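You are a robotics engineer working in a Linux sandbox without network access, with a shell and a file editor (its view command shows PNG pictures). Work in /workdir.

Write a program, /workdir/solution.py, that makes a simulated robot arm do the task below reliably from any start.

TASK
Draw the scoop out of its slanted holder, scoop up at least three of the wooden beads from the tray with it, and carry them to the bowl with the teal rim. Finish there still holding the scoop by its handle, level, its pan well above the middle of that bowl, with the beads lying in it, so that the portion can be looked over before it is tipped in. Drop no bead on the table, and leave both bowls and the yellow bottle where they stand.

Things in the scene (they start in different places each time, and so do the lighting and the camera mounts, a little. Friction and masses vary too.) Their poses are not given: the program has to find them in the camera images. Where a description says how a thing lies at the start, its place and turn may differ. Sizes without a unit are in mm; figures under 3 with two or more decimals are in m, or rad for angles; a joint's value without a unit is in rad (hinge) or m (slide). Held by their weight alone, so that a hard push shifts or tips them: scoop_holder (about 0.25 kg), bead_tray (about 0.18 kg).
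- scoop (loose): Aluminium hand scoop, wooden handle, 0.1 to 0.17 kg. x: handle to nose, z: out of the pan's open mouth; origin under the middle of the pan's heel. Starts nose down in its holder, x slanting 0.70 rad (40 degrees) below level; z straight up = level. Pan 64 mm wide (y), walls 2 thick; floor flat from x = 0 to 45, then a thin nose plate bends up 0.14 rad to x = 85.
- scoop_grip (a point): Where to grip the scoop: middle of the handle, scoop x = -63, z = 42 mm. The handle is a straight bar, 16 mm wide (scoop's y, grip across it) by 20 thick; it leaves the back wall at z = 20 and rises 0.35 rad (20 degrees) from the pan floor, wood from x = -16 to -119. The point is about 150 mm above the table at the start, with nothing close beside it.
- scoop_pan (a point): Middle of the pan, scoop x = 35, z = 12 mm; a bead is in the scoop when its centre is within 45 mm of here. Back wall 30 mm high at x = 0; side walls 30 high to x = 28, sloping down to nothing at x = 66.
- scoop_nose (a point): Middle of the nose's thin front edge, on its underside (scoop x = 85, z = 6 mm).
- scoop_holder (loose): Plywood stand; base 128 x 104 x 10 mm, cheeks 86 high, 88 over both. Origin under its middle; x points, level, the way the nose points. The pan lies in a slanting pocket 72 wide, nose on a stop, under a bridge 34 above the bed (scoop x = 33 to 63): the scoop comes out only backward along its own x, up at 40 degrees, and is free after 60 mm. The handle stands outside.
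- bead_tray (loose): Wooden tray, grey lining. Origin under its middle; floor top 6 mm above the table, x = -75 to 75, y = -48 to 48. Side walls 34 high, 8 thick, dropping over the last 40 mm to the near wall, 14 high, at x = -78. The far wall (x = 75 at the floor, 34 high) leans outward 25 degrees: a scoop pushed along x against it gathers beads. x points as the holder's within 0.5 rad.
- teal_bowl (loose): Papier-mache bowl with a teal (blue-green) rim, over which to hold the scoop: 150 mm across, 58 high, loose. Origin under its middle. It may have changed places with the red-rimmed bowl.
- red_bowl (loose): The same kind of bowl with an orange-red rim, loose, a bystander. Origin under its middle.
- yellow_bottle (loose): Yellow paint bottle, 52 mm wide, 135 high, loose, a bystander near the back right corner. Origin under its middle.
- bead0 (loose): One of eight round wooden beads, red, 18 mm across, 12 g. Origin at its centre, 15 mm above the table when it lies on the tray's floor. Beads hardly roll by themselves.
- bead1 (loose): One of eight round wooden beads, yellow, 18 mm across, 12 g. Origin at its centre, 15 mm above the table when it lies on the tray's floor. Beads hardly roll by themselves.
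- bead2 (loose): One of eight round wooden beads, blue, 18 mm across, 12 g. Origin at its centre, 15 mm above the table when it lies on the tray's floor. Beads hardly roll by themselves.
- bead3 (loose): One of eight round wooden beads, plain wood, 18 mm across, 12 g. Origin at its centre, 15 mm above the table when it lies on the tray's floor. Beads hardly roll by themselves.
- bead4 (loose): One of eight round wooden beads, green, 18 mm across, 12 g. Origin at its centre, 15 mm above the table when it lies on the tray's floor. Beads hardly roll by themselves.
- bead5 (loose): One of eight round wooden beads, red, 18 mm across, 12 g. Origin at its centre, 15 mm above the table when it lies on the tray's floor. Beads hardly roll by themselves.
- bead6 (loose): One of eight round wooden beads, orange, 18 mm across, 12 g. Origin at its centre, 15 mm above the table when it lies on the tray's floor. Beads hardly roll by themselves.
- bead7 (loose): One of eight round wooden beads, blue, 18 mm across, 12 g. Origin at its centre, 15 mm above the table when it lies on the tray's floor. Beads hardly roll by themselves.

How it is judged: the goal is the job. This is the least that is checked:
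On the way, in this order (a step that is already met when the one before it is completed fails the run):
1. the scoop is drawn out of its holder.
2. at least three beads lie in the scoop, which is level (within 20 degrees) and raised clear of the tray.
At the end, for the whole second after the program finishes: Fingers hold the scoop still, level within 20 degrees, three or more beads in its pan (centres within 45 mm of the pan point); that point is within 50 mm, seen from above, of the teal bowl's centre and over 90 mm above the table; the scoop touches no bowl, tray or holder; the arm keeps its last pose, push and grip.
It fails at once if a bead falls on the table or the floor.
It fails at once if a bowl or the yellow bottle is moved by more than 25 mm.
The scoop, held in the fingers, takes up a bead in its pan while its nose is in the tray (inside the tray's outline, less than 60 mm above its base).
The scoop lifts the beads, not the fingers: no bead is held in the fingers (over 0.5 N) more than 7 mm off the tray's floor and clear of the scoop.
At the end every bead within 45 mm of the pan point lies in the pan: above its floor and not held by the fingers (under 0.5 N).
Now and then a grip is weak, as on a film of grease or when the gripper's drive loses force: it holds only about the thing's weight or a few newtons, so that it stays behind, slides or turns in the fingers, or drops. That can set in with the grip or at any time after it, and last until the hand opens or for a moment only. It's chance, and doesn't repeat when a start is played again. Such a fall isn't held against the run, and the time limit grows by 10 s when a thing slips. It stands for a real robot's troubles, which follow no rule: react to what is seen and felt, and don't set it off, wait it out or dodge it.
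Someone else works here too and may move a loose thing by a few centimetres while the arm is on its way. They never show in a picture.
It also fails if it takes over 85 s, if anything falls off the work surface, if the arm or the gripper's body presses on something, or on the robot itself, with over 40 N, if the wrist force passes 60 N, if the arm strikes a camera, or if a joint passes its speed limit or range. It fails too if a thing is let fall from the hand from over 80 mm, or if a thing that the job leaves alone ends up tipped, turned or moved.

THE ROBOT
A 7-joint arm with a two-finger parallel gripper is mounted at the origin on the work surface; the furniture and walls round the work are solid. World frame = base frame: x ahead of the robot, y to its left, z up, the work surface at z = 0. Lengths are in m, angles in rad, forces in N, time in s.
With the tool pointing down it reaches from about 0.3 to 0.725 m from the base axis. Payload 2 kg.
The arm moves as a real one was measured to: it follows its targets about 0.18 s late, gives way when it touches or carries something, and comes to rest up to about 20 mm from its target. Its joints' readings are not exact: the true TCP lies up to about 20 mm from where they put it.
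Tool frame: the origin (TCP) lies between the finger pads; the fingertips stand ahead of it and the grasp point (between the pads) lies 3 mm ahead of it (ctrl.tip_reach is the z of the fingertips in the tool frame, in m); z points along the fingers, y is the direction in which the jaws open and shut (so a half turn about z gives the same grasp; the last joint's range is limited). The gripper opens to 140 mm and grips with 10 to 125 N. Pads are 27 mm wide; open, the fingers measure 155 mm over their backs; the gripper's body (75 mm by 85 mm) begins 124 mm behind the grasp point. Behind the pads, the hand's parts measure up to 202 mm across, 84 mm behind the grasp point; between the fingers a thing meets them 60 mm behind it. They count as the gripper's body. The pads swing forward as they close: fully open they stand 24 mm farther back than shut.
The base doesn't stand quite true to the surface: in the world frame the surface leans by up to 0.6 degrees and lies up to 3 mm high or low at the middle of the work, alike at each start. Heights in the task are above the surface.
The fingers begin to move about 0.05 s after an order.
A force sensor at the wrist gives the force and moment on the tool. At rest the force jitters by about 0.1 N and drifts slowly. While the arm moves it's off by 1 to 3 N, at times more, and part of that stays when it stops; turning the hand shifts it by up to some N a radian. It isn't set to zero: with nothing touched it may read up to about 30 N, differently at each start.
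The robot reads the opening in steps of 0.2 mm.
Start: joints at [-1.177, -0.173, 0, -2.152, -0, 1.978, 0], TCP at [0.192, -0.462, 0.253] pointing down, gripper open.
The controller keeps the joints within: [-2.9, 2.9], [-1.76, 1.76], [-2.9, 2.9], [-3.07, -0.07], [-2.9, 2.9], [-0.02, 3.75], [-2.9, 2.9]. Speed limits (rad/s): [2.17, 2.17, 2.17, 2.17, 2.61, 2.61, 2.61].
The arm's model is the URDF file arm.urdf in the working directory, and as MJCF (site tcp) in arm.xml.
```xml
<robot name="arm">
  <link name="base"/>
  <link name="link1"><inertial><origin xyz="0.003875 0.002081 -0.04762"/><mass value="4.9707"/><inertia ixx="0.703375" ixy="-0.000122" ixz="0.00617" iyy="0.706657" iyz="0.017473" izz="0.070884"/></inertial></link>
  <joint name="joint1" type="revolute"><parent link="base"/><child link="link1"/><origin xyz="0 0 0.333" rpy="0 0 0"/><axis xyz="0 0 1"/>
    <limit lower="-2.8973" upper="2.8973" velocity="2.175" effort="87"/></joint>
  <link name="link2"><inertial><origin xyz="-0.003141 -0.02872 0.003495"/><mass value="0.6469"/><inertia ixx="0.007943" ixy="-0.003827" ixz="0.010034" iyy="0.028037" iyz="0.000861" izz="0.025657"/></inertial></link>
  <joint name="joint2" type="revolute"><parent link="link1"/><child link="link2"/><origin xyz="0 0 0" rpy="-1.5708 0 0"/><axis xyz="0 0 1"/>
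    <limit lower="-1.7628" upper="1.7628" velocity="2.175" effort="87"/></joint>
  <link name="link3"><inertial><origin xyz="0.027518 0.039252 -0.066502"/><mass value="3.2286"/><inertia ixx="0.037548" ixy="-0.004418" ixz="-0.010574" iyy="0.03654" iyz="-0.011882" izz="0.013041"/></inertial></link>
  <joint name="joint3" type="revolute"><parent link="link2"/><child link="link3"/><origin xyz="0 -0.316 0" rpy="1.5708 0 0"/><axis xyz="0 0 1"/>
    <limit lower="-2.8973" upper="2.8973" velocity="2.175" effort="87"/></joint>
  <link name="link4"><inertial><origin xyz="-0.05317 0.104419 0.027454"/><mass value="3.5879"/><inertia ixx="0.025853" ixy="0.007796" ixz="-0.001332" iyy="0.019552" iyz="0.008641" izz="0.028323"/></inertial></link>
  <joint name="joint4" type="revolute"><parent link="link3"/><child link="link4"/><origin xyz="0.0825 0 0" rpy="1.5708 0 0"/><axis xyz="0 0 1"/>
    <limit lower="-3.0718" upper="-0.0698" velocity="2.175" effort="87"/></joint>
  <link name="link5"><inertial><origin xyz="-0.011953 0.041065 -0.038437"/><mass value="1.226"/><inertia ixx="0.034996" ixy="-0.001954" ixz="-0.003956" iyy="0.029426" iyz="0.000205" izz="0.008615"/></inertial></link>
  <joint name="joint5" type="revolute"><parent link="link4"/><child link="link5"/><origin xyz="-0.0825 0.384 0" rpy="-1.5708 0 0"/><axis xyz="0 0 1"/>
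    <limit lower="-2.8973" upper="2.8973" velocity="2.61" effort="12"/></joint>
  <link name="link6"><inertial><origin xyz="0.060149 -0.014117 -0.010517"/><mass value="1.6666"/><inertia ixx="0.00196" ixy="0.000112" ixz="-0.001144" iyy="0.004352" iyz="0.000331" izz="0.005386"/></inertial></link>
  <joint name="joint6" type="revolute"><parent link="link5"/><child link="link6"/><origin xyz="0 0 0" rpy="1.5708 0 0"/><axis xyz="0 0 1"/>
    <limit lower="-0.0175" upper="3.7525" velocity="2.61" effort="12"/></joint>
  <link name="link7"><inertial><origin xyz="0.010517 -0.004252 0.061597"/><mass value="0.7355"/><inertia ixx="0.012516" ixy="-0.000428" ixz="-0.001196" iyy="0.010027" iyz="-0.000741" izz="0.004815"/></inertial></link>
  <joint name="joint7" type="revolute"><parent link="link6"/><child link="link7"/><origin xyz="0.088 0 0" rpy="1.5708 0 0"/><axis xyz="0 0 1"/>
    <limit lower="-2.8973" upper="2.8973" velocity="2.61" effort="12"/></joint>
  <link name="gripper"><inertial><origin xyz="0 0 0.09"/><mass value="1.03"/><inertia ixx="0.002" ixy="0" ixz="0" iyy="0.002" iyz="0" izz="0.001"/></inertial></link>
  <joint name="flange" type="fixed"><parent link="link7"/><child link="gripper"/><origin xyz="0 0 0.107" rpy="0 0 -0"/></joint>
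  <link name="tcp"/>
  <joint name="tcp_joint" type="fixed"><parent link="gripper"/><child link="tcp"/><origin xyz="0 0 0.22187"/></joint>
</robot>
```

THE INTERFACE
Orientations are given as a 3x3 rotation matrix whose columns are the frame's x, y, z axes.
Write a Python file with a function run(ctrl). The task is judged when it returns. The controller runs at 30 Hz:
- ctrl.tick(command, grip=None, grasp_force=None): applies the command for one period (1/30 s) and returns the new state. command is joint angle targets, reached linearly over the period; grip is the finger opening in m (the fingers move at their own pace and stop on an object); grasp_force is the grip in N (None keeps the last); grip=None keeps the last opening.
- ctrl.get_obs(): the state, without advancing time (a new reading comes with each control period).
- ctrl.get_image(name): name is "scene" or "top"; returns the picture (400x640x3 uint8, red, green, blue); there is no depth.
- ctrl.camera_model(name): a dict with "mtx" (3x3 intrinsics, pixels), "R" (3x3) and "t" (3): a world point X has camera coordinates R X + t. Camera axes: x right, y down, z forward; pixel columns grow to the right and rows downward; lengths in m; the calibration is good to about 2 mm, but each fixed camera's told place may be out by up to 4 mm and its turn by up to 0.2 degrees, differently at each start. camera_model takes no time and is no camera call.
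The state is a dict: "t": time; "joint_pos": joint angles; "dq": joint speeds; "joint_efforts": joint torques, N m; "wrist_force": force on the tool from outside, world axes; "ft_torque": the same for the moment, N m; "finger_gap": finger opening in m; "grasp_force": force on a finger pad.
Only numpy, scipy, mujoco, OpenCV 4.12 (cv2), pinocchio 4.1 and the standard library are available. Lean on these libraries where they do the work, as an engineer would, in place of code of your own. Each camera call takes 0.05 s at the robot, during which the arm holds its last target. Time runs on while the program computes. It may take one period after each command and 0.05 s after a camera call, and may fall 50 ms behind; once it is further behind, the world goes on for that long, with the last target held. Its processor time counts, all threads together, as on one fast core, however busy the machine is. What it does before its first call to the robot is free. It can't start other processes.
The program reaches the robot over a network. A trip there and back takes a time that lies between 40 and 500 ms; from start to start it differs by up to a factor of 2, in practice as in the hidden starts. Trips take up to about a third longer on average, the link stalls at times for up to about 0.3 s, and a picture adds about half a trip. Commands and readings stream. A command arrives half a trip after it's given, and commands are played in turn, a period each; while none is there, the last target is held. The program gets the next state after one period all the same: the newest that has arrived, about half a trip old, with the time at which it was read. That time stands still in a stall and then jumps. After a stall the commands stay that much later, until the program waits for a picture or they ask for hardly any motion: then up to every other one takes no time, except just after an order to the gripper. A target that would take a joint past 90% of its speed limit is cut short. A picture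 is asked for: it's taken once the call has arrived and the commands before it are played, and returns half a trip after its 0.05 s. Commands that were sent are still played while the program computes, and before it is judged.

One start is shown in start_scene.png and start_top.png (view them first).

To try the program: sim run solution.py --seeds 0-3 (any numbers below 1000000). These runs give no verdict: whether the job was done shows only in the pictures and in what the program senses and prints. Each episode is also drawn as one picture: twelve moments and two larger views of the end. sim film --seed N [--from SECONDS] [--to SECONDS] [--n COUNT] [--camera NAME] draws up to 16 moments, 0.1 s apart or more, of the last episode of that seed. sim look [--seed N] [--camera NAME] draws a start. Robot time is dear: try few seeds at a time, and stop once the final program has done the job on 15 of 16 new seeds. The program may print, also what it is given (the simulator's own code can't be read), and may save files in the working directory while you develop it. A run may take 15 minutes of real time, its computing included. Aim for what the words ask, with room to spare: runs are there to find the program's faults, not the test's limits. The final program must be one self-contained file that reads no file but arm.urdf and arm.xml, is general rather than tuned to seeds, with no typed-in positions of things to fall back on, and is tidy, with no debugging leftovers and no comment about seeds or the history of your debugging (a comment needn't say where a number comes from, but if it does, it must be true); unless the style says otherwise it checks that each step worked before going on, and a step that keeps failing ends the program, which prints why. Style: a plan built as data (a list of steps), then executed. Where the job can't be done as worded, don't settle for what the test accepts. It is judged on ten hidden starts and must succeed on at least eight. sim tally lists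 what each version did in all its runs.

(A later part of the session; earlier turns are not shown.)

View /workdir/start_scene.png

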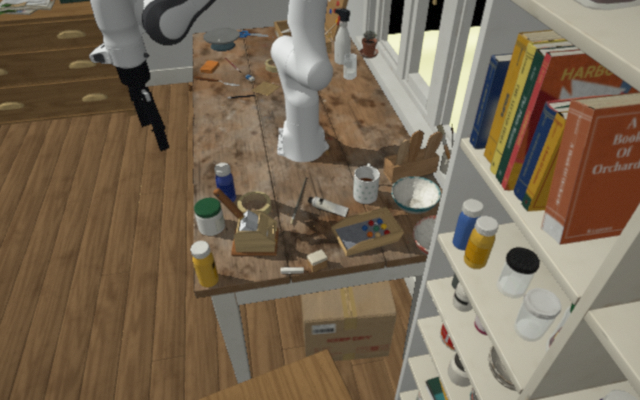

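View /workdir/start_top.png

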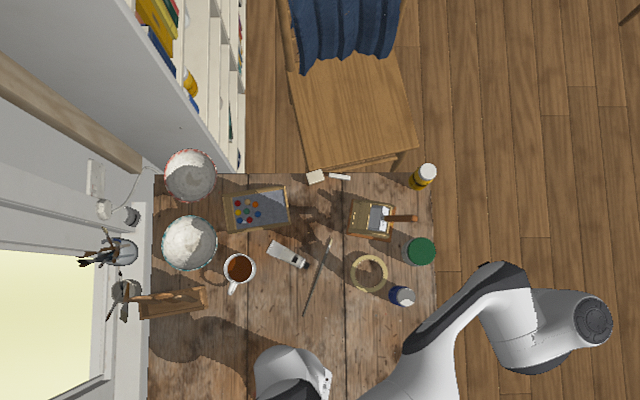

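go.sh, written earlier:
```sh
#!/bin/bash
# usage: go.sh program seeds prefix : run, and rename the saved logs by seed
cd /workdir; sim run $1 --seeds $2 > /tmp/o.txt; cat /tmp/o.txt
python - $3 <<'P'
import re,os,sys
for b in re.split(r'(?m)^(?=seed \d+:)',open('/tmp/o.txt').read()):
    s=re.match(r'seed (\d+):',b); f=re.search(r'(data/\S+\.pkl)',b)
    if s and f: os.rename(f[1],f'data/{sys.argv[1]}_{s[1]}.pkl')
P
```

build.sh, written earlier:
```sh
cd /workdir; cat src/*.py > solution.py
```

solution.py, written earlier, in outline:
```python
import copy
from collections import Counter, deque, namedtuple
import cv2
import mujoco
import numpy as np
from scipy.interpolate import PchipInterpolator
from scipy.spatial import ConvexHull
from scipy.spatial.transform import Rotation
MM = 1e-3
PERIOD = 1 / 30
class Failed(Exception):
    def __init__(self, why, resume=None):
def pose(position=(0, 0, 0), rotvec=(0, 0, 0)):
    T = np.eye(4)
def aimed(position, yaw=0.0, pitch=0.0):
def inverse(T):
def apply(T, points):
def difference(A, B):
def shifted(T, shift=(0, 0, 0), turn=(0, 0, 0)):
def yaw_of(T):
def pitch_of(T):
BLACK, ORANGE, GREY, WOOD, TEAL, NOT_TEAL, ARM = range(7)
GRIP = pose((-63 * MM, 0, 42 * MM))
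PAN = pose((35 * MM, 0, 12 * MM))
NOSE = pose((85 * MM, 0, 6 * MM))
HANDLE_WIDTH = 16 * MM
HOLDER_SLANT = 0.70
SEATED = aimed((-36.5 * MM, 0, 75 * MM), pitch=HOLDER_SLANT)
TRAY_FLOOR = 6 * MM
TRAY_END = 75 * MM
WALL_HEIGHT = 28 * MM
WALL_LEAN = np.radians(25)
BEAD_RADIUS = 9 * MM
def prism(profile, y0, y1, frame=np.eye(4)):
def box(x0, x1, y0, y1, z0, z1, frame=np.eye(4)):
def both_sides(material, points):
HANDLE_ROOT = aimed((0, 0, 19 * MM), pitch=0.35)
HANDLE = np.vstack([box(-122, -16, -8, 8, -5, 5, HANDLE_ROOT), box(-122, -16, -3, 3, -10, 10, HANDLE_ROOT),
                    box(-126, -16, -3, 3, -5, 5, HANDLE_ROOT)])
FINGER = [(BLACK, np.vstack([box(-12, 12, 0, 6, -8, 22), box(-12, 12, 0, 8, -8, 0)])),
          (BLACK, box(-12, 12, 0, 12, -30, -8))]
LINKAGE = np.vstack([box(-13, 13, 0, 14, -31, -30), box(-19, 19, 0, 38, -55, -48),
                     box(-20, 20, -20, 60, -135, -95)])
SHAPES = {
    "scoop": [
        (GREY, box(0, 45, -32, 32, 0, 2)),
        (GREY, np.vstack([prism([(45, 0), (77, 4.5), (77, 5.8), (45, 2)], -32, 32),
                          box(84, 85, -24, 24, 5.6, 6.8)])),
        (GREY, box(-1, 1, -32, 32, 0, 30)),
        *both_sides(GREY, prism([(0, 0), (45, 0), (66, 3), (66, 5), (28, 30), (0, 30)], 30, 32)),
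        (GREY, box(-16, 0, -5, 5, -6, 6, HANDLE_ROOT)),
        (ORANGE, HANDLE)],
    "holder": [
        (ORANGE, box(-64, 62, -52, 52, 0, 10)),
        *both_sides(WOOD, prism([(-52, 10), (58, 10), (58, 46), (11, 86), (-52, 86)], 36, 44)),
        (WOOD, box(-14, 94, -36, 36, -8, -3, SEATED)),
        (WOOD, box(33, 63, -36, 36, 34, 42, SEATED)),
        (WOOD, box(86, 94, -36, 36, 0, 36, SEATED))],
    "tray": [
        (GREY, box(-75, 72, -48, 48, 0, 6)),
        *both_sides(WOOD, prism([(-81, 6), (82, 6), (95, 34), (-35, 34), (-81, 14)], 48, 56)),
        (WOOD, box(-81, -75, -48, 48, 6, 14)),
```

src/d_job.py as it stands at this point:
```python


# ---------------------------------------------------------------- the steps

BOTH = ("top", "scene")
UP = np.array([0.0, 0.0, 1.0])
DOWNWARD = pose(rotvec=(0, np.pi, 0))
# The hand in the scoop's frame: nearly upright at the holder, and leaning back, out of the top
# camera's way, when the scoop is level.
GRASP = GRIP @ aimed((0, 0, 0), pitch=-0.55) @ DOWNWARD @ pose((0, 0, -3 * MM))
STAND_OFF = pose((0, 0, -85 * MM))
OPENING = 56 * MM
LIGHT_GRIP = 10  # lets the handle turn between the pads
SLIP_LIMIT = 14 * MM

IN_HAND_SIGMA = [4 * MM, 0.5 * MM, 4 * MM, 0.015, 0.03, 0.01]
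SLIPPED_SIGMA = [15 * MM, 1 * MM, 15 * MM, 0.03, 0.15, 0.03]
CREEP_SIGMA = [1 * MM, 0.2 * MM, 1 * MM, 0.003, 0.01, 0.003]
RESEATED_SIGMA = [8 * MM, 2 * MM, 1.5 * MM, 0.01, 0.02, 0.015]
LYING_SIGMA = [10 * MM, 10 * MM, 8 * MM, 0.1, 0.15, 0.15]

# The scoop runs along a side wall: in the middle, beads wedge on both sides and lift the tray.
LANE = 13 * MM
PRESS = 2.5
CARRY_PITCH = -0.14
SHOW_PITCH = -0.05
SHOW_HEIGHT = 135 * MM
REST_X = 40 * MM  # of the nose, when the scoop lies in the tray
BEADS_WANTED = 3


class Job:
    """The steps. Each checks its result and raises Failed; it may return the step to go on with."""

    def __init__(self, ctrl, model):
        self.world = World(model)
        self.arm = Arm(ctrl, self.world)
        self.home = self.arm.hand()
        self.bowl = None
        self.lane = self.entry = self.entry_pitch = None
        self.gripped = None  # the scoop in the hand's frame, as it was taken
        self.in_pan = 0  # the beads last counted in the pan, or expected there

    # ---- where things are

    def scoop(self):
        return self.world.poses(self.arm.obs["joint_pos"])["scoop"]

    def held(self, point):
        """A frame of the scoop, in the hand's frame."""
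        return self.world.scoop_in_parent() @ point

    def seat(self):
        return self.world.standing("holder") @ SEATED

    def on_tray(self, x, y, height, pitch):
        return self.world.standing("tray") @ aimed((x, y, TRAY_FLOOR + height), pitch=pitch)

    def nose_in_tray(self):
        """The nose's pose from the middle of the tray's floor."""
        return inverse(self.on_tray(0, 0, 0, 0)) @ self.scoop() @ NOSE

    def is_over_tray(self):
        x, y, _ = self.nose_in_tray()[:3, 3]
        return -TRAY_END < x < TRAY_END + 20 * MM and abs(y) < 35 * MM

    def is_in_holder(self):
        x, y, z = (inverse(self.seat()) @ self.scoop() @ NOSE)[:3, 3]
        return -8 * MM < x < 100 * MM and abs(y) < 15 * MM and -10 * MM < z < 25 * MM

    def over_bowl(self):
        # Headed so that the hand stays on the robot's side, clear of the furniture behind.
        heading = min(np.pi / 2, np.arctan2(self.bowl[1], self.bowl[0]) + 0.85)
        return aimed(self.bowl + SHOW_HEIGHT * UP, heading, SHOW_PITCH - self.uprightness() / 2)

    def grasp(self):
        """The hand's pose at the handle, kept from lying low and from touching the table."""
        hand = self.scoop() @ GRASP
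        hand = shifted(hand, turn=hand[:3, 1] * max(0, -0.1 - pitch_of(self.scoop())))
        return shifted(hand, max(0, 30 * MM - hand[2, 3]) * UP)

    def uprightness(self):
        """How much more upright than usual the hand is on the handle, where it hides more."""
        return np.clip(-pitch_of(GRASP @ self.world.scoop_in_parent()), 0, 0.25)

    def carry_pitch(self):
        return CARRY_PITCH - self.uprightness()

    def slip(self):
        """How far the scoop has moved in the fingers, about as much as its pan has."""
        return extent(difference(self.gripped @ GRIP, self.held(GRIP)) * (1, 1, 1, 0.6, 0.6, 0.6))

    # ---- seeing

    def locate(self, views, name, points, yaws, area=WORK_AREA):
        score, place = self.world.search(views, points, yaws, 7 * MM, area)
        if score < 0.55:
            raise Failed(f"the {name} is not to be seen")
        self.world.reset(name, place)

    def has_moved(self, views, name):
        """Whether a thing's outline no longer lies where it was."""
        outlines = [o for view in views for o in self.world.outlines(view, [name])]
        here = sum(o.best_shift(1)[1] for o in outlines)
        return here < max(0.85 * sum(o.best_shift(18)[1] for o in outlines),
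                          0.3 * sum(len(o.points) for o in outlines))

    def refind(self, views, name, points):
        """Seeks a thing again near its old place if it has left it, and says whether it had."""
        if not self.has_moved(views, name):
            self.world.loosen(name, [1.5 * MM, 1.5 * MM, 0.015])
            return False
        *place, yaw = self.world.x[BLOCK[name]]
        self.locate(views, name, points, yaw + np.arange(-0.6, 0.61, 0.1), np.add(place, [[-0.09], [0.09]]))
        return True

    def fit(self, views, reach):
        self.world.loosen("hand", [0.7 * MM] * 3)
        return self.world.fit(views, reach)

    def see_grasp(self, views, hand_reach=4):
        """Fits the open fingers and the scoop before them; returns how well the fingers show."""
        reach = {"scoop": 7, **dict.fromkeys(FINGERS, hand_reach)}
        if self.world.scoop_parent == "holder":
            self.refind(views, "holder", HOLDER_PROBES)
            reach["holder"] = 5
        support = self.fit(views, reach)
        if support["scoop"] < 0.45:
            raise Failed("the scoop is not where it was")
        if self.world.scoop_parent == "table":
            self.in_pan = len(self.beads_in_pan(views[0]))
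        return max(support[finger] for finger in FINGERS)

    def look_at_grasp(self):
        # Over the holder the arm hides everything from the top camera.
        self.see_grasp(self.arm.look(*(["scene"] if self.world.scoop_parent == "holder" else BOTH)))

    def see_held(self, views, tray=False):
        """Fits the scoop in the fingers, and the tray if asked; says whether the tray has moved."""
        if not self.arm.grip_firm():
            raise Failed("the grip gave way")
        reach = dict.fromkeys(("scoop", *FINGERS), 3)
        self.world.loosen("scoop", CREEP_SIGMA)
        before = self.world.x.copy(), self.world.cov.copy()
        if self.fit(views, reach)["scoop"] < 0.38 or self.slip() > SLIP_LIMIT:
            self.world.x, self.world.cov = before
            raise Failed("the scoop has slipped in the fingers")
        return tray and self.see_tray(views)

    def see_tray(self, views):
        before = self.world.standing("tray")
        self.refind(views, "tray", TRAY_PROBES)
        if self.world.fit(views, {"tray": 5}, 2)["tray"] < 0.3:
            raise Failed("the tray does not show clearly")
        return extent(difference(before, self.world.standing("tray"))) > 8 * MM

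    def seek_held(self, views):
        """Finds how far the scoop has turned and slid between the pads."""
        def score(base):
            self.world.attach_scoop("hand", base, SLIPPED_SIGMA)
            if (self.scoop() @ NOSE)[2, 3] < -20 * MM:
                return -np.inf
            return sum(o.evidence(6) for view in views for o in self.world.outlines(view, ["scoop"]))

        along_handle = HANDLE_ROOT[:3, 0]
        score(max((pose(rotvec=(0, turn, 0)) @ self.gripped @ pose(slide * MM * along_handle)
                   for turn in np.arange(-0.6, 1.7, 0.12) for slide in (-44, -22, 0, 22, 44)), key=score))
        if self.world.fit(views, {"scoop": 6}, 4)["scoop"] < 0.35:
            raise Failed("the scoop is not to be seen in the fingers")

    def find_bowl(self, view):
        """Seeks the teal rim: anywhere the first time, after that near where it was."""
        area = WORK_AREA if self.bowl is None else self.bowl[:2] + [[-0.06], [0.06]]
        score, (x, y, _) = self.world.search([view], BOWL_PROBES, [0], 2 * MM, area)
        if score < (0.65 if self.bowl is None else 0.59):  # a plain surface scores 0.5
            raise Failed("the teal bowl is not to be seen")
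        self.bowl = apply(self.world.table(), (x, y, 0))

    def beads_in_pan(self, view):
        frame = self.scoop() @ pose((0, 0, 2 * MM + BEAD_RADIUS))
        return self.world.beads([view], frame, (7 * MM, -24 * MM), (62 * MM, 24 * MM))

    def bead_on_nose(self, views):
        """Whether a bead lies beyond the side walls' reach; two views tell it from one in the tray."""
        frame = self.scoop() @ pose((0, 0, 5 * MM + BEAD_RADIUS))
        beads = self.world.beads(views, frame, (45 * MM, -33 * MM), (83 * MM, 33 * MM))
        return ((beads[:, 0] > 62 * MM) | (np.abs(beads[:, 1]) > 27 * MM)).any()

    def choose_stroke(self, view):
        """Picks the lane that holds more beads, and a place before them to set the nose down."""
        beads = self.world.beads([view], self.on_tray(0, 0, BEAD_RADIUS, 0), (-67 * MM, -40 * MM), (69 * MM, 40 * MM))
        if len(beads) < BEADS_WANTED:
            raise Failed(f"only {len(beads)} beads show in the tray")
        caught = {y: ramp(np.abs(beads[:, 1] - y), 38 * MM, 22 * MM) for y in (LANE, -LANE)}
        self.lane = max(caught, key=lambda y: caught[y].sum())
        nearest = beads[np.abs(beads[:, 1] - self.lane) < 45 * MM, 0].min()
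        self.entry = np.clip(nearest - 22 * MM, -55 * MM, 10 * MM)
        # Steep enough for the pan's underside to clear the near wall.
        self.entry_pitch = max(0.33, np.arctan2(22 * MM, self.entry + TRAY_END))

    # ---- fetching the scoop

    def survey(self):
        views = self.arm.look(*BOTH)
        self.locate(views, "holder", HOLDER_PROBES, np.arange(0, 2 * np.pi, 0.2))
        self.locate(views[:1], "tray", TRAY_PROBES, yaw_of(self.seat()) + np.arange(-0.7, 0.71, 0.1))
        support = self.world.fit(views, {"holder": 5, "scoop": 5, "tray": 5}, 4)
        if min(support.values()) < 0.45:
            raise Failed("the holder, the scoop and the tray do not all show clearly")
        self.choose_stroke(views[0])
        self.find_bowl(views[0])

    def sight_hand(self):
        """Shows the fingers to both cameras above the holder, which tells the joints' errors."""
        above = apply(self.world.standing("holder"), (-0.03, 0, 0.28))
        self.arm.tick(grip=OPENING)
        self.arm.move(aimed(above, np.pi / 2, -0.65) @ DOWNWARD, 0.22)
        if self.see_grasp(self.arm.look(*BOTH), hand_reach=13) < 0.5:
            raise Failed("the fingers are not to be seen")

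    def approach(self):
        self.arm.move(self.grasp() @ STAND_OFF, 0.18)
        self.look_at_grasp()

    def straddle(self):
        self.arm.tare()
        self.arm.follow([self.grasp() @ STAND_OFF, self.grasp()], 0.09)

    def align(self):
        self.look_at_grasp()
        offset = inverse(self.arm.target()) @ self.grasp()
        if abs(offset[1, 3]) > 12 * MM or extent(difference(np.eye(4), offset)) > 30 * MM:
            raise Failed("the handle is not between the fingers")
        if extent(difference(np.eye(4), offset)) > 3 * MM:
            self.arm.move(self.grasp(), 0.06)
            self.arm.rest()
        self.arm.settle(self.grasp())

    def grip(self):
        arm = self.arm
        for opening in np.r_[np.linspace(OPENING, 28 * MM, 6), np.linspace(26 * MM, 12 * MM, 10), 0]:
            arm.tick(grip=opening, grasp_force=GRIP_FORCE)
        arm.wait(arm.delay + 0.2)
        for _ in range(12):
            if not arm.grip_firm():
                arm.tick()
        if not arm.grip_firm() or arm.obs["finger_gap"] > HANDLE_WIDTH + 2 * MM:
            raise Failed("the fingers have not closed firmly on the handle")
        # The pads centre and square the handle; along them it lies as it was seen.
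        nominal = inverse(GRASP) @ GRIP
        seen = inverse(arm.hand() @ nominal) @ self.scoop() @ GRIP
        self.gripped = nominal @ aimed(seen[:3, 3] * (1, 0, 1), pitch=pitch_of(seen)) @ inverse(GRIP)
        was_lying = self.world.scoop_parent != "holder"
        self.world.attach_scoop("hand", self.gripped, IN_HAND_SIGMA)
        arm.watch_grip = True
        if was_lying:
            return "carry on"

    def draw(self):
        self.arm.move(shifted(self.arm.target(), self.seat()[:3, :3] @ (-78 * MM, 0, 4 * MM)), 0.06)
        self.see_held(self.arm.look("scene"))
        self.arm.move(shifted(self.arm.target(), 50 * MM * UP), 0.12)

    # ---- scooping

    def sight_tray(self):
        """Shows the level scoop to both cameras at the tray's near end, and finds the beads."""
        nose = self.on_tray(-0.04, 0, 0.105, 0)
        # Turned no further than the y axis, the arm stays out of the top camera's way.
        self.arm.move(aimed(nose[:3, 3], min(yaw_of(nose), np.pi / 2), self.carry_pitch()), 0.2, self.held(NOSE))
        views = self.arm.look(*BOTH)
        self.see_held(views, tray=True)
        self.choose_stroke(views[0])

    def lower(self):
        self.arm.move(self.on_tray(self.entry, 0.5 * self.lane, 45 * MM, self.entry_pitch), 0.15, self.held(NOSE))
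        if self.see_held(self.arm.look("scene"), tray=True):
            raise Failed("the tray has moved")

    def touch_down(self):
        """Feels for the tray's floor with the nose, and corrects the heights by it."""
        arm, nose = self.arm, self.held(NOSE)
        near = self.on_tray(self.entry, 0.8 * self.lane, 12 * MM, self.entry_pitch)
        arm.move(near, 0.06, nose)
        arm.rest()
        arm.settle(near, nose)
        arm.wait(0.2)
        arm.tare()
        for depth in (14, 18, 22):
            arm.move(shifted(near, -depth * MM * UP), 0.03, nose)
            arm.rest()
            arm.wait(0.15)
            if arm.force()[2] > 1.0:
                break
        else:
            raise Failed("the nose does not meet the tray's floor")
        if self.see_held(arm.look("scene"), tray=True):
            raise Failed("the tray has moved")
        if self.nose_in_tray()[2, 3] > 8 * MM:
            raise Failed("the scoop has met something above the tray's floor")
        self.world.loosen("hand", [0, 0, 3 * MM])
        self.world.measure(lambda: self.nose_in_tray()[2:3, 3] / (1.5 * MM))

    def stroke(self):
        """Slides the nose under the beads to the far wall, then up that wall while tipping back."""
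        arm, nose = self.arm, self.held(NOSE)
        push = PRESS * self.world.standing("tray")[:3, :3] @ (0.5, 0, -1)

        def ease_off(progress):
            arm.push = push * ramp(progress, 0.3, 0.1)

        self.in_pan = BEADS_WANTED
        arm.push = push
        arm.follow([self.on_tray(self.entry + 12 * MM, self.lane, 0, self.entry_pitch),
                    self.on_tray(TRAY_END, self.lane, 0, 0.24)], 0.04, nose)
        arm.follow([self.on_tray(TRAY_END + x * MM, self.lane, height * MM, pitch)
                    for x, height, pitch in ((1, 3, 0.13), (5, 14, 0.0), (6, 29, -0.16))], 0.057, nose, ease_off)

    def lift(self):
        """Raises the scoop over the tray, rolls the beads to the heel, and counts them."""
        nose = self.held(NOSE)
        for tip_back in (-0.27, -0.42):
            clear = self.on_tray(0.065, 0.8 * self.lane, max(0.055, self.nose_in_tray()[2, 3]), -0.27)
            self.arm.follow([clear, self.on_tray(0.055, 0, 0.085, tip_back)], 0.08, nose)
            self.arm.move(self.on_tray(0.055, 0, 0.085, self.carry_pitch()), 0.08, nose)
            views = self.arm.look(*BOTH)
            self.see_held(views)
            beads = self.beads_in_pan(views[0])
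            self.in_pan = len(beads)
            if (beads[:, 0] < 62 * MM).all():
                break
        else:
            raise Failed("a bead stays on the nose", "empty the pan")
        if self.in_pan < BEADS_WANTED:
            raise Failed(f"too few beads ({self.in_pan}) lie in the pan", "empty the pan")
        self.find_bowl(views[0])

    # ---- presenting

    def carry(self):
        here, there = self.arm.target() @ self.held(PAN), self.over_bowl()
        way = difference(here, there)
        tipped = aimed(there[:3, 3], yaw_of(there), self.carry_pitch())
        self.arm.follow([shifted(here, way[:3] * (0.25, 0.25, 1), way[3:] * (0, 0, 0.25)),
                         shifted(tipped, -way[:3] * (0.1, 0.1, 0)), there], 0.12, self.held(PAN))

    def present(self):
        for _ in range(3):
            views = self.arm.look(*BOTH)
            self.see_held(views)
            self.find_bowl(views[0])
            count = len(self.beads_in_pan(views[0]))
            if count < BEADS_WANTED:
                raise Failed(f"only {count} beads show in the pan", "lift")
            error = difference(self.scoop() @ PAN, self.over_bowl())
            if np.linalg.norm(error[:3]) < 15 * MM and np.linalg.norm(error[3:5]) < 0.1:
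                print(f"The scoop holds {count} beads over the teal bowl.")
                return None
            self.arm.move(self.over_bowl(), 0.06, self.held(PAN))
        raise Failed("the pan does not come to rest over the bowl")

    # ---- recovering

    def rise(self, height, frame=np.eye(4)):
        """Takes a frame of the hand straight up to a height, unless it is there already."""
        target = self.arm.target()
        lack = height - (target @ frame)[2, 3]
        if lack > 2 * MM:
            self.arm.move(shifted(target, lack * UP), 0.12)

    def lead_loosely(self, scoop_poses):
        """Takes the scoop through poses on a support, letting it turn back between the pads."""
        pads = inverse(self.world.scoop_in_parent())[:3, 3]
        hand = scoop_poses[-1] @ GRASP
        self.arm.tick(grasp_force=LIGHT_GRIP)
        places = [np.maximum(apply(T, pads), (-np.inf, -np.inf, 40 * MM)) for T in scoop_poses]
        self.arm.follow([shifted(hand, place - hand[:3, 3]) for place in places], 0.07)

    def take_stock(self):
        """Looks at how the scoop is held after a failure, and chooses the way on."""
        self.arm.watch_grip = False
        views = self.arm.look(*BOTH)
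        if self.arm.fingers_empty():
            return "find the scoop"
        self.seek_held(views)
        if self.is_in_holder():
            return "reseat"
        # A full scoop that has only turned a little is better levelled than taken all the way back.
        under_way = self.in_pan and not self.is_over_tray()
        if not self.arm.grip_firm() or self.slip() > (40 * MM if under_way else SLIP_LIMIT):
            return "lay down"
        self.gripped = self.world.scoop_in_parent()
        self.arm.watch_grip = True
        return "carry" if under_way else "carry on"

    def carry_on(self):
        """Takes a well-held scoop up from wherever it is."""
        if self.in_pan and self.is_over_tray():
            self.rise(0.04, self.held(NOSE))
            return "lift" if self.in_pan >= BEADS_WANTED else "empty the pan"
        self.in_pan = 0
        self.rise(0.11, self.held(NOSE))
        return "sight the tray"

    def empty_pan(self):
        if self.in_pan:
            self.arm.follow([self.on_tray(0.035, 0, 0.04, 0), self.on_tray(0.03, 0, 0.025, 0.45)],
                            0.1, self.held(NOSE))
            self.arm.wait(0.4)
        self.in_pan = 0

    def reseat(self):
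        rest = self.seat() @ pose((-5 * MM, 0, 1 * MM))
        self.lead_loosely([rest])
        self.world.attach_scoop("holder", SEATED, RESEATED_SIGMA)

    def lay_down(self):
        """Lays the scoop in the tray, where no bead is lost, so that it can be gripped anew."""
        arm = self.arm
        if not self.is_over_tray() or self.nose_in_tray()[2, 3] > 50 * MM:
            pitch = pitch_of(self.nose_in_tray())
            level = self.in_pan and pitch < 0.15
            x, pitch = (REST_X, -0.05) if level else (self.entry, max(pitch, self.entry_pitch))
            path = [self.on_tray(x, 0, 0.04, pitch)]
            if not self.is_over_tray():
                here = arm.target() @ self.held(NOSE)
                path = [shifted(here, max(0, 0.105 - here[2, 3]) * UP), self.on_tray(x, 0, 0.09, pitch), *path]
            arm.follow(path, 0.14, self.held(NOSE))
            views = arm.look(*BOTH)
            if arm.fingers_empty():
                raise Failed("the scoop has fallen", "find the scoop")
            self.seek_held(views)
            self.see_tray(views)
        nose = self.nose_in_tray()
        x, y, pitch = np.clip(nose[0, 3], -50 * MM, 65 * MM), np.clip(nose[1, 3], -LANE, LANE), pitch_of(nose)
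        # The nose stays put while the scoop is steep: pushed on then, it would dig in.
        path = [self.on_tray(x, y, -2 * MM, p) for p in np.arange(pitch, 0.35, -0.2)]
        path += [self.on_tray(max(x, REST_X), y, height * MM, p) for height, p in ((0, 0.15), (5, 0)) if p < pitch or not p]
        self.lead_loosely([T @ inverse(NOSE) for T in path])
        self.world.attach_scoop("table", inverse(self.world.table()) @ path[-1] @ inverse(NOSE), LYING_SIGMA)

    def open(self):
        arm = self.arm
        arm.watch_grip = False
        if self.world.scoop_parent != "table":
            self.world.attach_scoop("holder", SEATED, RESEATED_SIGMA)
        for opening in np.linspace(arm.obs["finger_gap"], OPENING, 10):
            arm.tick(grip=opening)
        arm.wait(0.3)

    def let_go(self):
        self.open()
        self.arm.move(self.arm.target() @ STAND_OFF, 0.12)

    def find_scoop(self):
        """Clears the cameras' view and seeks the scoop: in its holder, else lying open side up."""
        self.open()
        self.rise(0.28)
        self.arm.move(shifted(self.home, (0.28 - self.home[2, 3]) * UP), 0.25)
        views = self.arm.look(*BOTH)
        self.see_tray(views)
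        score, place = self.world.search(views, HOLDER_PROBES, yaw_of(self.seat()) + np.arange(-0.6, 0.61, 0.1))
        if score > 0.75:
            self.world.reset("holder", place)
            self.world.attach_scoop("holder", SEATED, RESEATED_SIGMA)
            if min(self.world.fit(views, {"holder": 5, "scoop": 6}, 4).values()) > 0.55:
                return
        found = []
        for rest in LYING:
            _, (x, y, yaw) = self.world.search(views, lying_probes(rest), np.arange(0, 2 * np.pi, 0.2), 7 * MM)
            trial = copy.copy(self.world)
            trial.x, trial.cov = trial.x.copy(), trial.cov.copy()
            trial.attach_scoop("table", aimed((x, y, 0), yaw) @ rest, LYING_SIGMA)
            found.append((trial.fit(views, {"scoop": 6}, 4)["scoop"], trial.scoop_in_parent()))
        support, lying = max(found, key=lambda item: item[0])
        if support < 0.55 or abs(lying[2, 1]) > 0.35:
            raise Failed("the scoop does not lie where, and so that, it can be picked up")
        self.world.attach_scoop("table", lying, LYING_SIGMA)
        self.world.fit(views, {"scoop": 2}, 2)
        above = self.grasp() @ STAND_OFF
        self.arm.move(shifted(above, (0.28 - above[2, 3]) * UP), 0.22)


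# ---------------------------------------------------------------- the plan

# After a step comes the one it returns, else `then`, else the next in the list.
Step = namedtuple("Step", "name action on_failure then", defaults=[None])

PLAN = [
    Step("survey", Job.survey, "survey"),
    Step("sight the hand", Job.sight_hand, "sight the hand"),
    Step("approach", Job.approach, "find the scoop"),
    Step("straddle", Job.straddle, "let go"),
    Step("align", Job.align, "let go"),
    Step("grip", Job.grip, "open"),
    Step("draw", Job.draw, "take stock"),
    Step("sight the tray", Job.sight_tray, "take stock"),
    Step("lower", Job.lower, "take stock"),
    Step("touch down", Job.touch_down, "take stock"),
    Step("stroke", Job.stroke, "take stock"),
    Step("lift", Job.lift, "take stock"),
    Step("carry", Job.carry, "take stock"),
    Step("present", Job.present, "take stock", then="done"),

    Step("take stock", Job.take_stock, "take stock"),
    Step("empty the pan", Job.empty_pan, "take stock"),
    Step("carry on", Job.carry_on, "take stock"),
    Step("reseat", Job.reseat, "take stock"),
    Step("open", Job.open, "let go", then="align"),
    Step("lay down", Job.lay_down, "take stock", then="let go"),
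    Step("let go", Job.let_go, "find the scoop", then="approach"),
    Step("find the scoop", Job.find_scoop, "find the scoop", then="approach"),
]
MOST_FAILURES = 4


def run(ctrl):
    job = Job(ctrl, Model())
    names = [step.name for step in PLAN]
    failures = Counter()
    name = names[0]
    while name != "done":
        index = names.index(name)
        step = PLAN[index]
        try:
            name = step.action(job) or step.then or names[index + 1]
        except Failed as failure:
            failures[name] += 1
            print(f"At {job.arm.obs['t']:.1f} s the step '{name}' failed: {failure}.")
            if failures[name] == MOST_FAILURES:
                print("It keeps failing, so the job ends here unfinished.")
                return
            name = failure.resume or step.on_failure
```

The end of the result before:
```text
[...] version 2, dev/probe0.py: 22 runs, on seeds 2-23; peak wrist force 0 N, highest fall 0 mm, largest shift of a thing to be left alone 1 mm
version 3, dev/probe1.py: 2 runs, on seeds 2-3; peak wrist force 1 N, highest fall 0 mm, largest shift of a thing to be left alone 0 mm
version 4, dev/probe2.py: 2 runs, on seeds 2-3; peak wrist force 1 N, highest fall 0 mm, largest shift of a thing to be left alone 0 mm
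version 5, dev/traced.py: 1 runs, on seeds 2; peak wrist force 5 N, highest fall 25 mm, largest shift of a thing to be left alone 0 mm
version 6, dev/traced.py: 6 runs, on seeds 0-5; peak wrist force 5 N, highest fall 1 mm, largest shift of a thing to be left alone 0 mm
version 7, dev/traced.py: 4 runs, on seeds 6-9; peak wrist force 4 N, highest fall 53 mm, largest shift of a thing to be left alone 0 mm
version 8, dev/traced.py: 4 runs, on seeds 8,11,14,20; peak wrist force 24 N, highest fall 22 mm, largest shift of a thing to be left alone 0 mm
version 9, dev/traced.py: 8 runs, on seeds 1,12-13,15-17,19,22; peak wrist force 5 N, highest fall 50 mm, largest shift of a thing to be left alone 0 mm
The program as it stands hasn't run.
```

```bash
cd /workdir && cat dev/beadsim.py; cat dev/inject.py; cat dev/common.py; cat dev/go.sh; ls /tmp/*.py
```

```text
import sys; sys.path[:0]=['dev','.']
from solution import *
from multiprocessing import Pool
def build(rng):
    mu=rng.uniform(.35,.9); roll=rng.uniform(.0003,.001)
    def mesh(n,parts): return ''.join(f'<mesh name="{n}{k}" vertex="{" ".join(map(str,p.ravel()))}"/>' for k,(m,p) in enumerate(parts))
    def bx(x0,x1,y0,y1,z0,z1,extra=''): return f'<geom type="box" pos="{(x0+x1)/2e3} {(y0+y1)/2e3} {(z0+z1)/2e3}" size="{(x1-x0)/2e3} {(y1-y0)/2e3} {(z1-z0)/2e3}" {extra}/>'
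    sc=SHAPES['scoop'][:5]; sc[1]=(0,prism([(45,0),(85,5.6),(85,6.8),(45,2)],-32,32))
    B=[(60,2),(31,2),(58,-24),(34,23),(59,23),(7,12),(5,-11),(33,-24)]
    beads=''.join(f'<body pos="{(x+rng.uniform(-2.5,2.5))/1e3} {(y+rng.uniform(-2,2))/1e3} .0151"><freejoint/><geom size=".009" mass=".012" condim="6" friction="{mu} .001 {roll}" priority="1"/></body>' for x,y in B)
    return mujoco.MjModel.from_xml_string(f'''<mujoco><option timestep=".002" cone="elliptic" impratio="5"/><default><geom friction=".45" solref=".005 1"/></default><asset>{mesh('s',sc)}</asset><worldbody><geom type="plane" size="1 1 .1" friction="{rng.uniform(.5,.9)}"/>
<body name="tray"><freejoint/><inertial pos="0.005 0 .01" mass=".18" diaginertia="2e-4 5e-4 7e-4"/>{bx(-81,85,-56,56,0,6)}{bx(-60,92,48,56,6,34)}{bx(-60,92,-56,-48,6,34)}{bx(-81,-75,-56,56,6,14)}<geom type="box" pos=".0852 0 .0183" euler="0 25 0" size=".004 .048 .0165"/></body>
<body name="m" mocap="true"/>
<body name="s" gravcomp="1"><freejoint/><inertial pos=".085 0 .006" mass="1" diaginertia=".05 .05 .05"/>{''.join(f'<geom type="mesh" mesh="s{k}"/>' for k in range(len(sc)))}</body>{beads}</worldbody></mujoco>''')

def trial(a):
    seed,lane,tail,roll,tip=a; rng=np.random.default_rng(seed); m=build(rng); d=mujoco.MjData(m); end=75
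    err=np.array([rng.normal()*1.5,rng.normal()*1.5,0])*MM; sg=np.sign(lane)
    N=lambda x,y,h,p,r=0:aimed(np.array([x,y*sg,h+6])*MM+err,0,p)@pose(rotvec=(-sg*r,0,0)); l=abs(lane)
    path=[(N(-18,l*.8,0,.37),0,0),(N(-6,l,0,.37),.6,2.5),(N(end,l,0,.24),2.2,2.5),(N(end+1,l,3,.13),.6,0),(N(end+5,l,14,0),.5,0)]+[(N(*w[:5]),w[5],0) for w in tail]
    T=path[0][0]@inverse(NOSE); d.qpos[7:10]=T[:3,3]; mujoco.mju_mat2Quat(d.qpos[10:14],T[:3,:3].ravel()); lift=0; b=m.body('s').id; hist=[]; fall=0
    tries=0;k=0
    while k+1<len(path):
        (A,_,_),(Bq,sec,F)=path[k:k+2]; k+=1
        st=difference(A,Bq); n=int(sec/.002)
        for i in range(n):
            if i%5==0: G=shifted(A,st[:3]*i/n,st[3:]*i/n)
            mujoco.mj_step1(m,d); R=d.xmat[b].reshape(3,3); E=G[:3,:3]@R.T
            d.xfrc_applied[b,:3]=500*(G[:3,3]-d.xipos[b])-45*(d.cvel[b,3:]-st[:3]/sec)+[.5*F,0,-F]
            d.xfrc_applied[b,3:]=30*np.array([E[2,1]-E[1,2],E[0,2]-E[2,0],E[1,0]-E[0,1]])/2-2*(d.cvel[b,:3]-st[3:]/sec)
            mujoco.mj_step2(m,d); lift=max(lift,d.qpos[2])
            if i%5==0: fall=max(fall,-d.qvel[14::6].min())
        P=d.qpos[14:].reshape(8,7)[:,:3]; L=(P-d.xpos[b])@d.xmat[b].reshape(3,3); hist.append(np.round(L*1e3).astype(int))
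        bad=(L[:,2]>0)&((L[:,0]>.062)|((abs(L[:,1])>.025)&(L[:,0]>.045)))
        if k+1==len(path) and bad.any() and tries<2:
            tries+=1; sides=set(np.sign(L[bad&(abs(L[:,1])>.018),1])); side=sides.pop() if len(sides)==1 else 0
            path+=[(N(55,-side*sg*4,75,tip,-sg*side*roll),1.,0),(N(55,-side*sg*4,75,tip,-sg*side*roll),.2,0),(path[-1][0],1.,0),(path[-1][0],.4,0)]
    _=(L[:,2]>0)&((L[:,0]>.062)|(abs(L[:,1])>.025)); sp=P[:,2]<.011
    if len(sys.argv)>2:
        for k in np.where(bad|sp)[0]: print(seed,'spilt' if sp[k] else 'perch',[h[k].tolist() for h in hist[3:]],np.round(P[k]*1e3))
    return ((np.linalg.norm(L-PAN[:3,3],axis=1)<.04)&(L[:,2]>0)).sum(),lift*1e3,np.hypot(*d.qpos[:2])*1e3,sp.sum(),bad.any(),fall,tries
if __name__=='__main__':
  with Pool(4) as p:
    for c in eval(sys.argv[1]):
        r=np.array(p.map(trial,[(s,*c) for s in range(160)]))
        print(c,'\n   count hist',np.bincount(r[:,0].astype(int),minlength=9),'jams',(r[:,1]>2).sum(),'shift max %.1f'%r[:,2].max(),'spilt',r[:,3].sum(),'perched',r[:,4].sum(),'falls >30mm',(r[:,5]>.77).sum(),'tries',np.bincount(r[:,6].astype(int)),flush=True)

# fault injection for development: FAULTS maps a run (told apart by its camera) to (step, delay, opening, duration, hide)
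_F={'on':False,'done':False}
def _inject(j,g,f):
    if 'spec' not in _F:
        _F['spec']=FAULTS[_seed_of(j.arm.ctrl.camera_model('top')['t'])]; print('FAULT',_F['spec'])
    step,delay,opening,dur,hide=_F['spec']; name,t0=_REC['steps'][-1]; t=j.arm.obs['t']
    if not _F['done'] and not _F['on'] and name==step and t>t0+delay: _F.update(on=True,t=t); print('fault at',round(t,1))
    if _F['on']:
        if g is not None and g>.017: _F.update(on=False,done=True); return g,f
        if t>_F['t']+dur: _F.update(on=False,done=True); return 0.0,f
        return opening,f
    return g,f
_firm=Arm.grip_firm
Arm.grip_firm=lambda s:(not s.fingers_empty()) if _F.get('t') and _F['spec'][4] and s.obs['t']<_F['t']+min(_F['spec'][3]+1,1e3) and (_F['on'] or _F['spec'][3]<5) else _firm(s)
def _seed_of(t):
    return min(FAULTS,key=lambda s:np.linalg.norm(_pk.load(open(f'data/s{s}.pkl','rb'))['top_cam']['t']-t))
import pickle,numpy as np,cv2
def load(s): return pickle.load(open(f'/workdir/data/s{s}.pkl','rb'))
def proj(m,X):
    c=np.asarray(X)@m['R'].T+m['t']; u=c@m['mtx'].T; return u[...,:2]/u[...,2:]
def crop(im,m,X,half=45,k=6):
    u=proj(m,X); x0,y0=int(u[0])-half,int(u[1])-half
    p=cv2.copyMakeBorder(im,100,100,100,100,0)
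    c=cv2.resize(p[y0+100:y0+100+2*half,x0+100:x0+100+2*half,::-1],None,fx=k,fy=k,interpolation=cv2.INTER_CUBIC)
    return np.ascontiguousarray(c),(lambda uv:(np.asarray(uv)-[x0,y0]+.5)*k-.5)
def grid(ims,n):
    ims=list(ims)
    while len(ims)%n: ims.append(ims[0]*0)
    return np.vstack([np.hstack(ims[i:i+n]) for i in range(0,len(ims),n)])
def plot(series,path,W=1800,H=230):
    """series: list of (title, t, array[n,k])"""
    out=[]; C=[(0,0,220),(0,160,0),(220,0,0),(0,160,200),(200,0,200),(200,160,0),(0,0,0)]
    for title,t,y in series:
        y=np.asarray(y,float).reshape(len(t),-1); im=np.full((H,W,3),255,np.uint8)
        lo,hi=np.nanmin(y),np.nanmax(y); hi+=1e-9
        X=lambda t_:(60+(t_-t[0])/(t[-1]-t[0])*(W-70)); Y=lambda v:H-15-(v-lo)/(hi-lo)*(H-30)
        for s in range(int(t[0])+1,int(t[-1])+1):
            cv2.line(im,(int(X(s)),0),(int(X(s)),H),(230,230,230)); cv2.putText(im,str(s),(int(X(s)),H-2),0,.35,(0,0,0))
        st=10**np.floor(np.log10((hi-lo)/2)); st*=1 if (hi-lo)/st<8 else 2
        for v in np.arange(np.ceil(lo/st)*st,hi,st):
            cv2.line(im,(60,int(Y(v))),(W,int(Y(v))),(215,215,215)); cv2.putText(im,f'{v:.3g}',(2,int(Y(v))+4),0,.4,(0,0,0))
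        for k in range(y.shape[1]): cv2.polylines(im,[np.c_[X(np.array(t)),Y(y[:,k])].astype(np.int32)],False,C[k%7],1,cv2.LINE_AA)
        cv2.putText(im,title,(70,14),0,.5,(0,0,0)); out.append(im)
    cv2.imwrite(path,np.vstack(out))
def overlay(S,W,view,img,bodies,X,half=45,k=6):
    P=W.camera(view); u=S.project(P,X); x0,y0=int(u[0])-half,int(u[1])-half
    p=cv2.copyMakeBorder(img,200,200,200,200,0)
    c=np.ascontiguousarray(cv2.resize(p[y0+200:y0+200+2*half,x0+200:x0+200+2*half,::-1],None,fx=k,fy=k,interpolation=cv2.INTER_CUBIC))
    f=lambda uv:tuple(((np.asarray(uv)-[x0,y0]+.5)*k-.5).round().astype(int))
    for o in W.outlines(view,bodies):
        at,w=o.find(np.zeros(2))
        for a,b,ww in zip(o.pixels,at,w):
            if ww>.3: cv2.line(c,f(a),f(b),(0,255,255),1)
            cv2.circle(c,f(a),1,(0,255,0) if ww>.3 else (0,0,255),-1)
    return c
#!/bin/bash
# usage: go.sh program seeds prefix : run, and rename the saved logs by seed
cd /workdir; sim run $1 --seeds $2 > /tmp/o.txt; cat /tmp/o.txt
python - $3 <<'P'
import re,os,sys
for b in re.split(r'(?m)^(?=seed \d+:)',open('/tmp/o.txt').read()):
    s=re.match(r'seed (\d+):',b); f=re.search(r'(data/\S+\.pkl)',b)
    if s and f: os.rename(f[1],f'data/{sys.argv[1]}_{s[1]}.pkl')
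P
/tmp/inj.py
/tmp/t.py
```

```bash
cd /workdir && python - <<'E'
p='src/d_job.py'; s=open(p).read()
a=s.index('    def bead_on_nose'); b=s.index('    def choose_stroke')
s=s[:a]+'''    def perched_beads(self, views):
        """Beads beyond the side walls' reach; two views tell them from those below in the tray."""
        frame = self.scoop() @ pose((0, 0, 5 * MM + BEAD_RADIUS))
        beads = self.world.beads(views, frame, (45 * MM, -33 * MM), (76 * MM, 33 * MM))
        return beads[(beads[:, 0] > 62 * MM) | (np.abs(beads[:, 1]) > 26 * MM)]

'''+s[b:]
a=s.index('    def lift(self)'); b=s.index('    # ---- presenting')
s=s[:a]+'''    def lift(self):
        """Raises the scoop, tipped back, only a little: a bead that falls stays in the tray."""
        height = max(52 * MM, self.nose_in_tray()[2, 3])
        self.arm.follow([self.on_tray(63 * MM, 0.75 * self.lane, height, -0.27), self.over_tray(-0.27)],
                        0.08, self.held(NOSE))

    def count(self):
        """Makes sure that enough beads lie in the pan, and none where it could fall on the way."""
        for tip_back in (-0.3, -0.38, None):
            self.arm.move(self.over_tray(self.carry_pitch()), 0.08, self.held(NOSE))
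            views = self.arm.look(*BOTH)
            self.see_held(views)
            perched = self.perched_beads(views)
            if not len(perched):
                break
            if tip_back is None:
                raise Failed("a bead stays on the nose", "empty the pan")
            self.roll_in(perched, tip_back)
        self.in_pan = len(self.beads_in_pan(views[0]))
        if self.in_pan < BEADS_WANTED:
            raise Failed(f"too few beads ({self.in_pan}) lie in the pan", "empty the pan")
        self.find_bowl(views[0])

    def roll_in(self, perched, pitch):
        """Tips the pan back, and raises the side on which beads are perched if it is just one."""
        side = int((perched[:, 1] > 18 * MM).any()) - int((perched[:, 1] < -18 * MM).any())
        tipped = self.on_tray(55 * MM, -4 * MM * side, 75 * MM, pitch) @ pose(rotvec=(0.33 * side, 0, 0))
        self.arm.move(tipped, 0.08, self.held(NOSE))
        self.arm.wait(0.2)

'''+s[b:]
s=s.replace('''    def nose_in_tray(self):''','''    def over_tray(self, pitch):
        return self.on_tray(55 * MM, 0.45 * self.lane, 68 * MM, pitch)

    def nose_in_tray(self):''')
s=s.replace('''    Step("carry", Job.carry,''','''    Step("count", Job.count, "take stock"),
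    Step("carry", Job.carry,''')
s=s.replace('(-78 * MM, 0, 4 * MM)','(-70 * MM, 0, 4 * MM)')
open(p,'w').write(s)
E
sh dev/build.sh
cat > dev/t4.py <<'E'
import sys,glob; sys.path[:0]=['dev','.']
from common import *; import solution as S; from solution import *
from scipy.spatial import cKDTree
M=Model()
PT={n:edge_points([(0,p) for m,p in parts])[0] for n,parts in SHAPES.items()}
PT['body']=np.array(sum([ring(50,z,24) for z in range(-260,-120,10)],[]))*MM
PT['bowl']=np.array(ring(75,58,100))*MM
TR={n:cKDTree(p) for n,p in PT.items()}
class C:
    def get_obs(s): return dict(joint_pos=np.array([-1.177,-.173,0,-2.152,0,1.978,0]),wrist_force=np.zeros(3),finger_gap=.14,t=0)
for s in range(24):
    D=load(s); j=Job(C(),M); o=C().get_obs()
    j.arm.look=lambda *c:[View(n,D[n],D[n+'_cam'],o) for n in c]
    j.survey(); W=j.world; W.attach_scoop('hand',inverse(GRASP),IN_HAND_SIGMA)
    v=j.arm.look('top')[0]; im=D['top'].astype(np.float32); L=np.log(im+8); v.match[99]=ramp(L[...,0]-L[...,1],.5,.8).astype(np.float32)
    red=W.search([v],probes(99,ring(73.5,56,48)),[0],3e-3)[1]
    def cl(nose,*pairs):
        sc=nose@inverse(NOSE); h=sc@GRASP
        p=dict(scoop=sc,body=h,left=h@pose((0,.008,0)),right=h@pose((0,-.008,0),(0,0,np.pi)),holder=W.standing('holder'),tray=W.standing('tray'))
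        out=[]
        for A,b,T in pairs:
            out.append(min(TR[b].query(apply(inverse(p[b] if T is None else T)@p[a],PT[a]))[0].min() for a in A)*1e3)
        return out
    H=['left','right','body']; pr=[(H+['scoop'],'holder',None),(H+['scoop'],'tray',None)]
    r=[cl(j.over_tray(-.27),*pr)]+[np.min([cl(j.on_tray(.055,-.004*sd,.075,-.38)@pose(rotvec=(.33*sd,0,0)),*pr) for sd in(-1,0,1)],0)]
    here=j.over_tray(-.14)@inverse(NOSE)@PAN; there=j.over_bowl(); way=difference(here,there); w1=shifted(here,way[:3]*(.25,.25,1),way[3:]*(0,0,.25))
    c=np.min([cl(shifted(here,*(difference(here,w1)*u).reshape(2,3))@inverse(PAN)@NOSE,(H+['scoop'],'bowl',pose(j.bowl)),(H+['scoop'],'bowl',pose((*red[:2],0))),*pr) for u in np.linspace(0,1,8)],0)
    print(s,'lift',np.round(r[0]),'roll',np.round(r[1]),'carry teal,red,holder,tray',np.round(c))
E
export OPENBLAS_NUM_THREADS=1; python dev/t4.py
```

```text
0 lift [120.  16.] roll [74. 15.] carry teal,red,holder,tray [ 79.   2. 152.  25.]
1 lift [40. 16.] roll [15. 15.] carry teal,red,holder,tray [63.  4. 63. 25.]
2 lift [49. 16.] roll [10. 15.] carry teal,red,holder,tray [90.  2. 70. 25.]
3 lift [69. 16.] roll [25. 15.] carry teal,red,holder,tray [77.  3. 94. 25.]
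4 lift [70. 16.] roll [46. 15.] carry teal,red,holder,tray [ 72.   1. 103.  25.]
5 lift [54. 16.] roll [10. 15.] carry teal,red,holder,tray [94.  4. 73. 25.]
6 lift [84. 16.] roll [28. 15.] carry teal,red,holder,tray [ 87.   7. 108.  25.]
7 lift [67. 16.] roll [22. 15.] carry teal,red,holder,tray [76.  6. 97. 25.]
8 lift [38. 16.] roll [ 8. 15.] carry teal,red,holder,tray [92.  6. 59. 25.]
9 lift [71. 16.] roll [27. 15.] carry teal,red,holder,tray [ 93.  80. 101.  25.]
10 lift [94. 16.] roll [62. 15.] carry teal,red,holder,tray [ 61.   7. 126.  25.]
11 lift [67. 16.] roll [23. 15.] carry teal,red,holder,tray [61.  9. 94. 25.]
12 lift [51. 16.] roll [19. 15.] carry teal,red,holder,tray [80.  2. 82. 25.]
13 lift [41. 16.] roll [ 5. 15.] carry teal,red,holder,tray [95.  5. 65. 25.]
14 lift [57. 16.] roll [11. 15.] carry teal,red,holder,tray [86.  3. 76. 25.]
15 lift [61. 16.] roll [17. 15.] carry teal,red,holder,tray [63.  7. 91. 25.]
16 lift [62. 16.] roll [39. 15.] carry teal,red,holder,tray [84.  7. 94. 25.]
17 lift [42. 16.] roll [ 4. 15.] carry teal,red,holder,tray [91.  5. 66. 25.]
18 lift [61. 16.] roll [19. 15.] carry teal,red,holder,tray [92.  4. 89. 25.]
19 lift [47. 16.] roll [12. 15.] carry teal,red,holder,tray [79.  9. 74. 25.]
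20 lift [65. 16.] roll [24. 15.] carry teal,red,holder,tray [86.  7. 97. 25.]
21 lift [42. 16.] roll [15. 15.] carry teal,red,holder,tray [100.   9.  70.  25.]
22 lift [70. 16.] roll [32. 15.] carry teal,red,holder,tray [ 74.   5. 103.  25.]
23 lift [64. 16.] roll [20. 15.] carry teal,red,holder,tray [76.  3. 90. 25.]
```

```bash
cd /workdir && export OPENBLAS_NUM_THREADS=1; sed -i 's/seed,lane,tail,roll,tip=a;/seed,lane,tail,roll,tip,HH=a;/; s/\*4,75,tip/*4,HH,tip/g' dev/beadsim.py && time python dev/beadsim.py "[(13,[(81,13,29,-.16,0,.4),(63,10,52,-.27,0,.6),(55,6,68,-.27,0,.4),(55,6,68,-.14,0,.6),(55,6,68,-.14,0,.4)],.33,t,h) for t,h in((-.38,75),(-.32,88),(-.27,80),(-.36,92))]"
```

View /workdir/start_top.png

```text
(13, [(81, 13, 29, -0.16, 0, 0.4), (63, 10, 52, -0.27, 0, 0.6), (55, 6, 68, -0.27, 0, 0.4), (55, 6, 68, -0.14, 0, 0.6), (55, 6, 68, -0.14, 0, 0.4)], 0.33, -0.38, 75) 
   count hist [  0   0   0   0   2  32 126   0   0] jams 0 shift max 4.4 spilt 0.0 perched 3.0 falls >30mm 0 tries [122  34   4]
(13, [(81, 13, 29, -0.16, 0, 0.4), (63, 10, 52, -0.27, 0, 0.6), (55, 6, 68, -0.27, 0, 0.4), (55, 6, 68, -0.14, 0, 0.6), (55, 6, 68, -0.14, 0, 0.4)], 0.33, -0.32, 88) 
   count hist [  0   0   0   0   2  32 126   0   0] jams 0 shift max 4.4 spilt 0.0 perched 3.0 falls >30mm 0 tries [122  34   4]
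(13, [(81, 13, 29, -0.16, 0, 0.4), (63, 10, 52, -0.27, 0, 0.6), (55, 6, 68, -0.27, 0, 0.4), (55, 6, 68, -0.14, 0, 0.6), (55, 6, 68, -0.14, 0, 0.4)], 0.33, -0.27, 80) 
   count hist [  0   0   0   1   2  31 126   0   0] jams 0 shift max 4.4 spilt 0.0 perched 3.0 falls >30mm 0 tries [122  34   4]
(13, [(81, 13, 29, -0.16, 0, 0.4), (63, 10, 52, -0.27, 0, 0.6), (55, 6, 68, -0.27, 0, 0.4), (55, 6, 68, -0.14, 0, 0.6), (55, 6, 68, -0.14, 0, 0.4)], 0.33, -0.36, 92) 
   count hist [  0   0   0   0   2  32 126   0   0] jams 0 shift max 4.4 spilt 0.0 perched 3.0 falls >30mm 0 tries [122  34   4]

real	1m51.524s
user	6m59.304s
sys	0m0.264s
```

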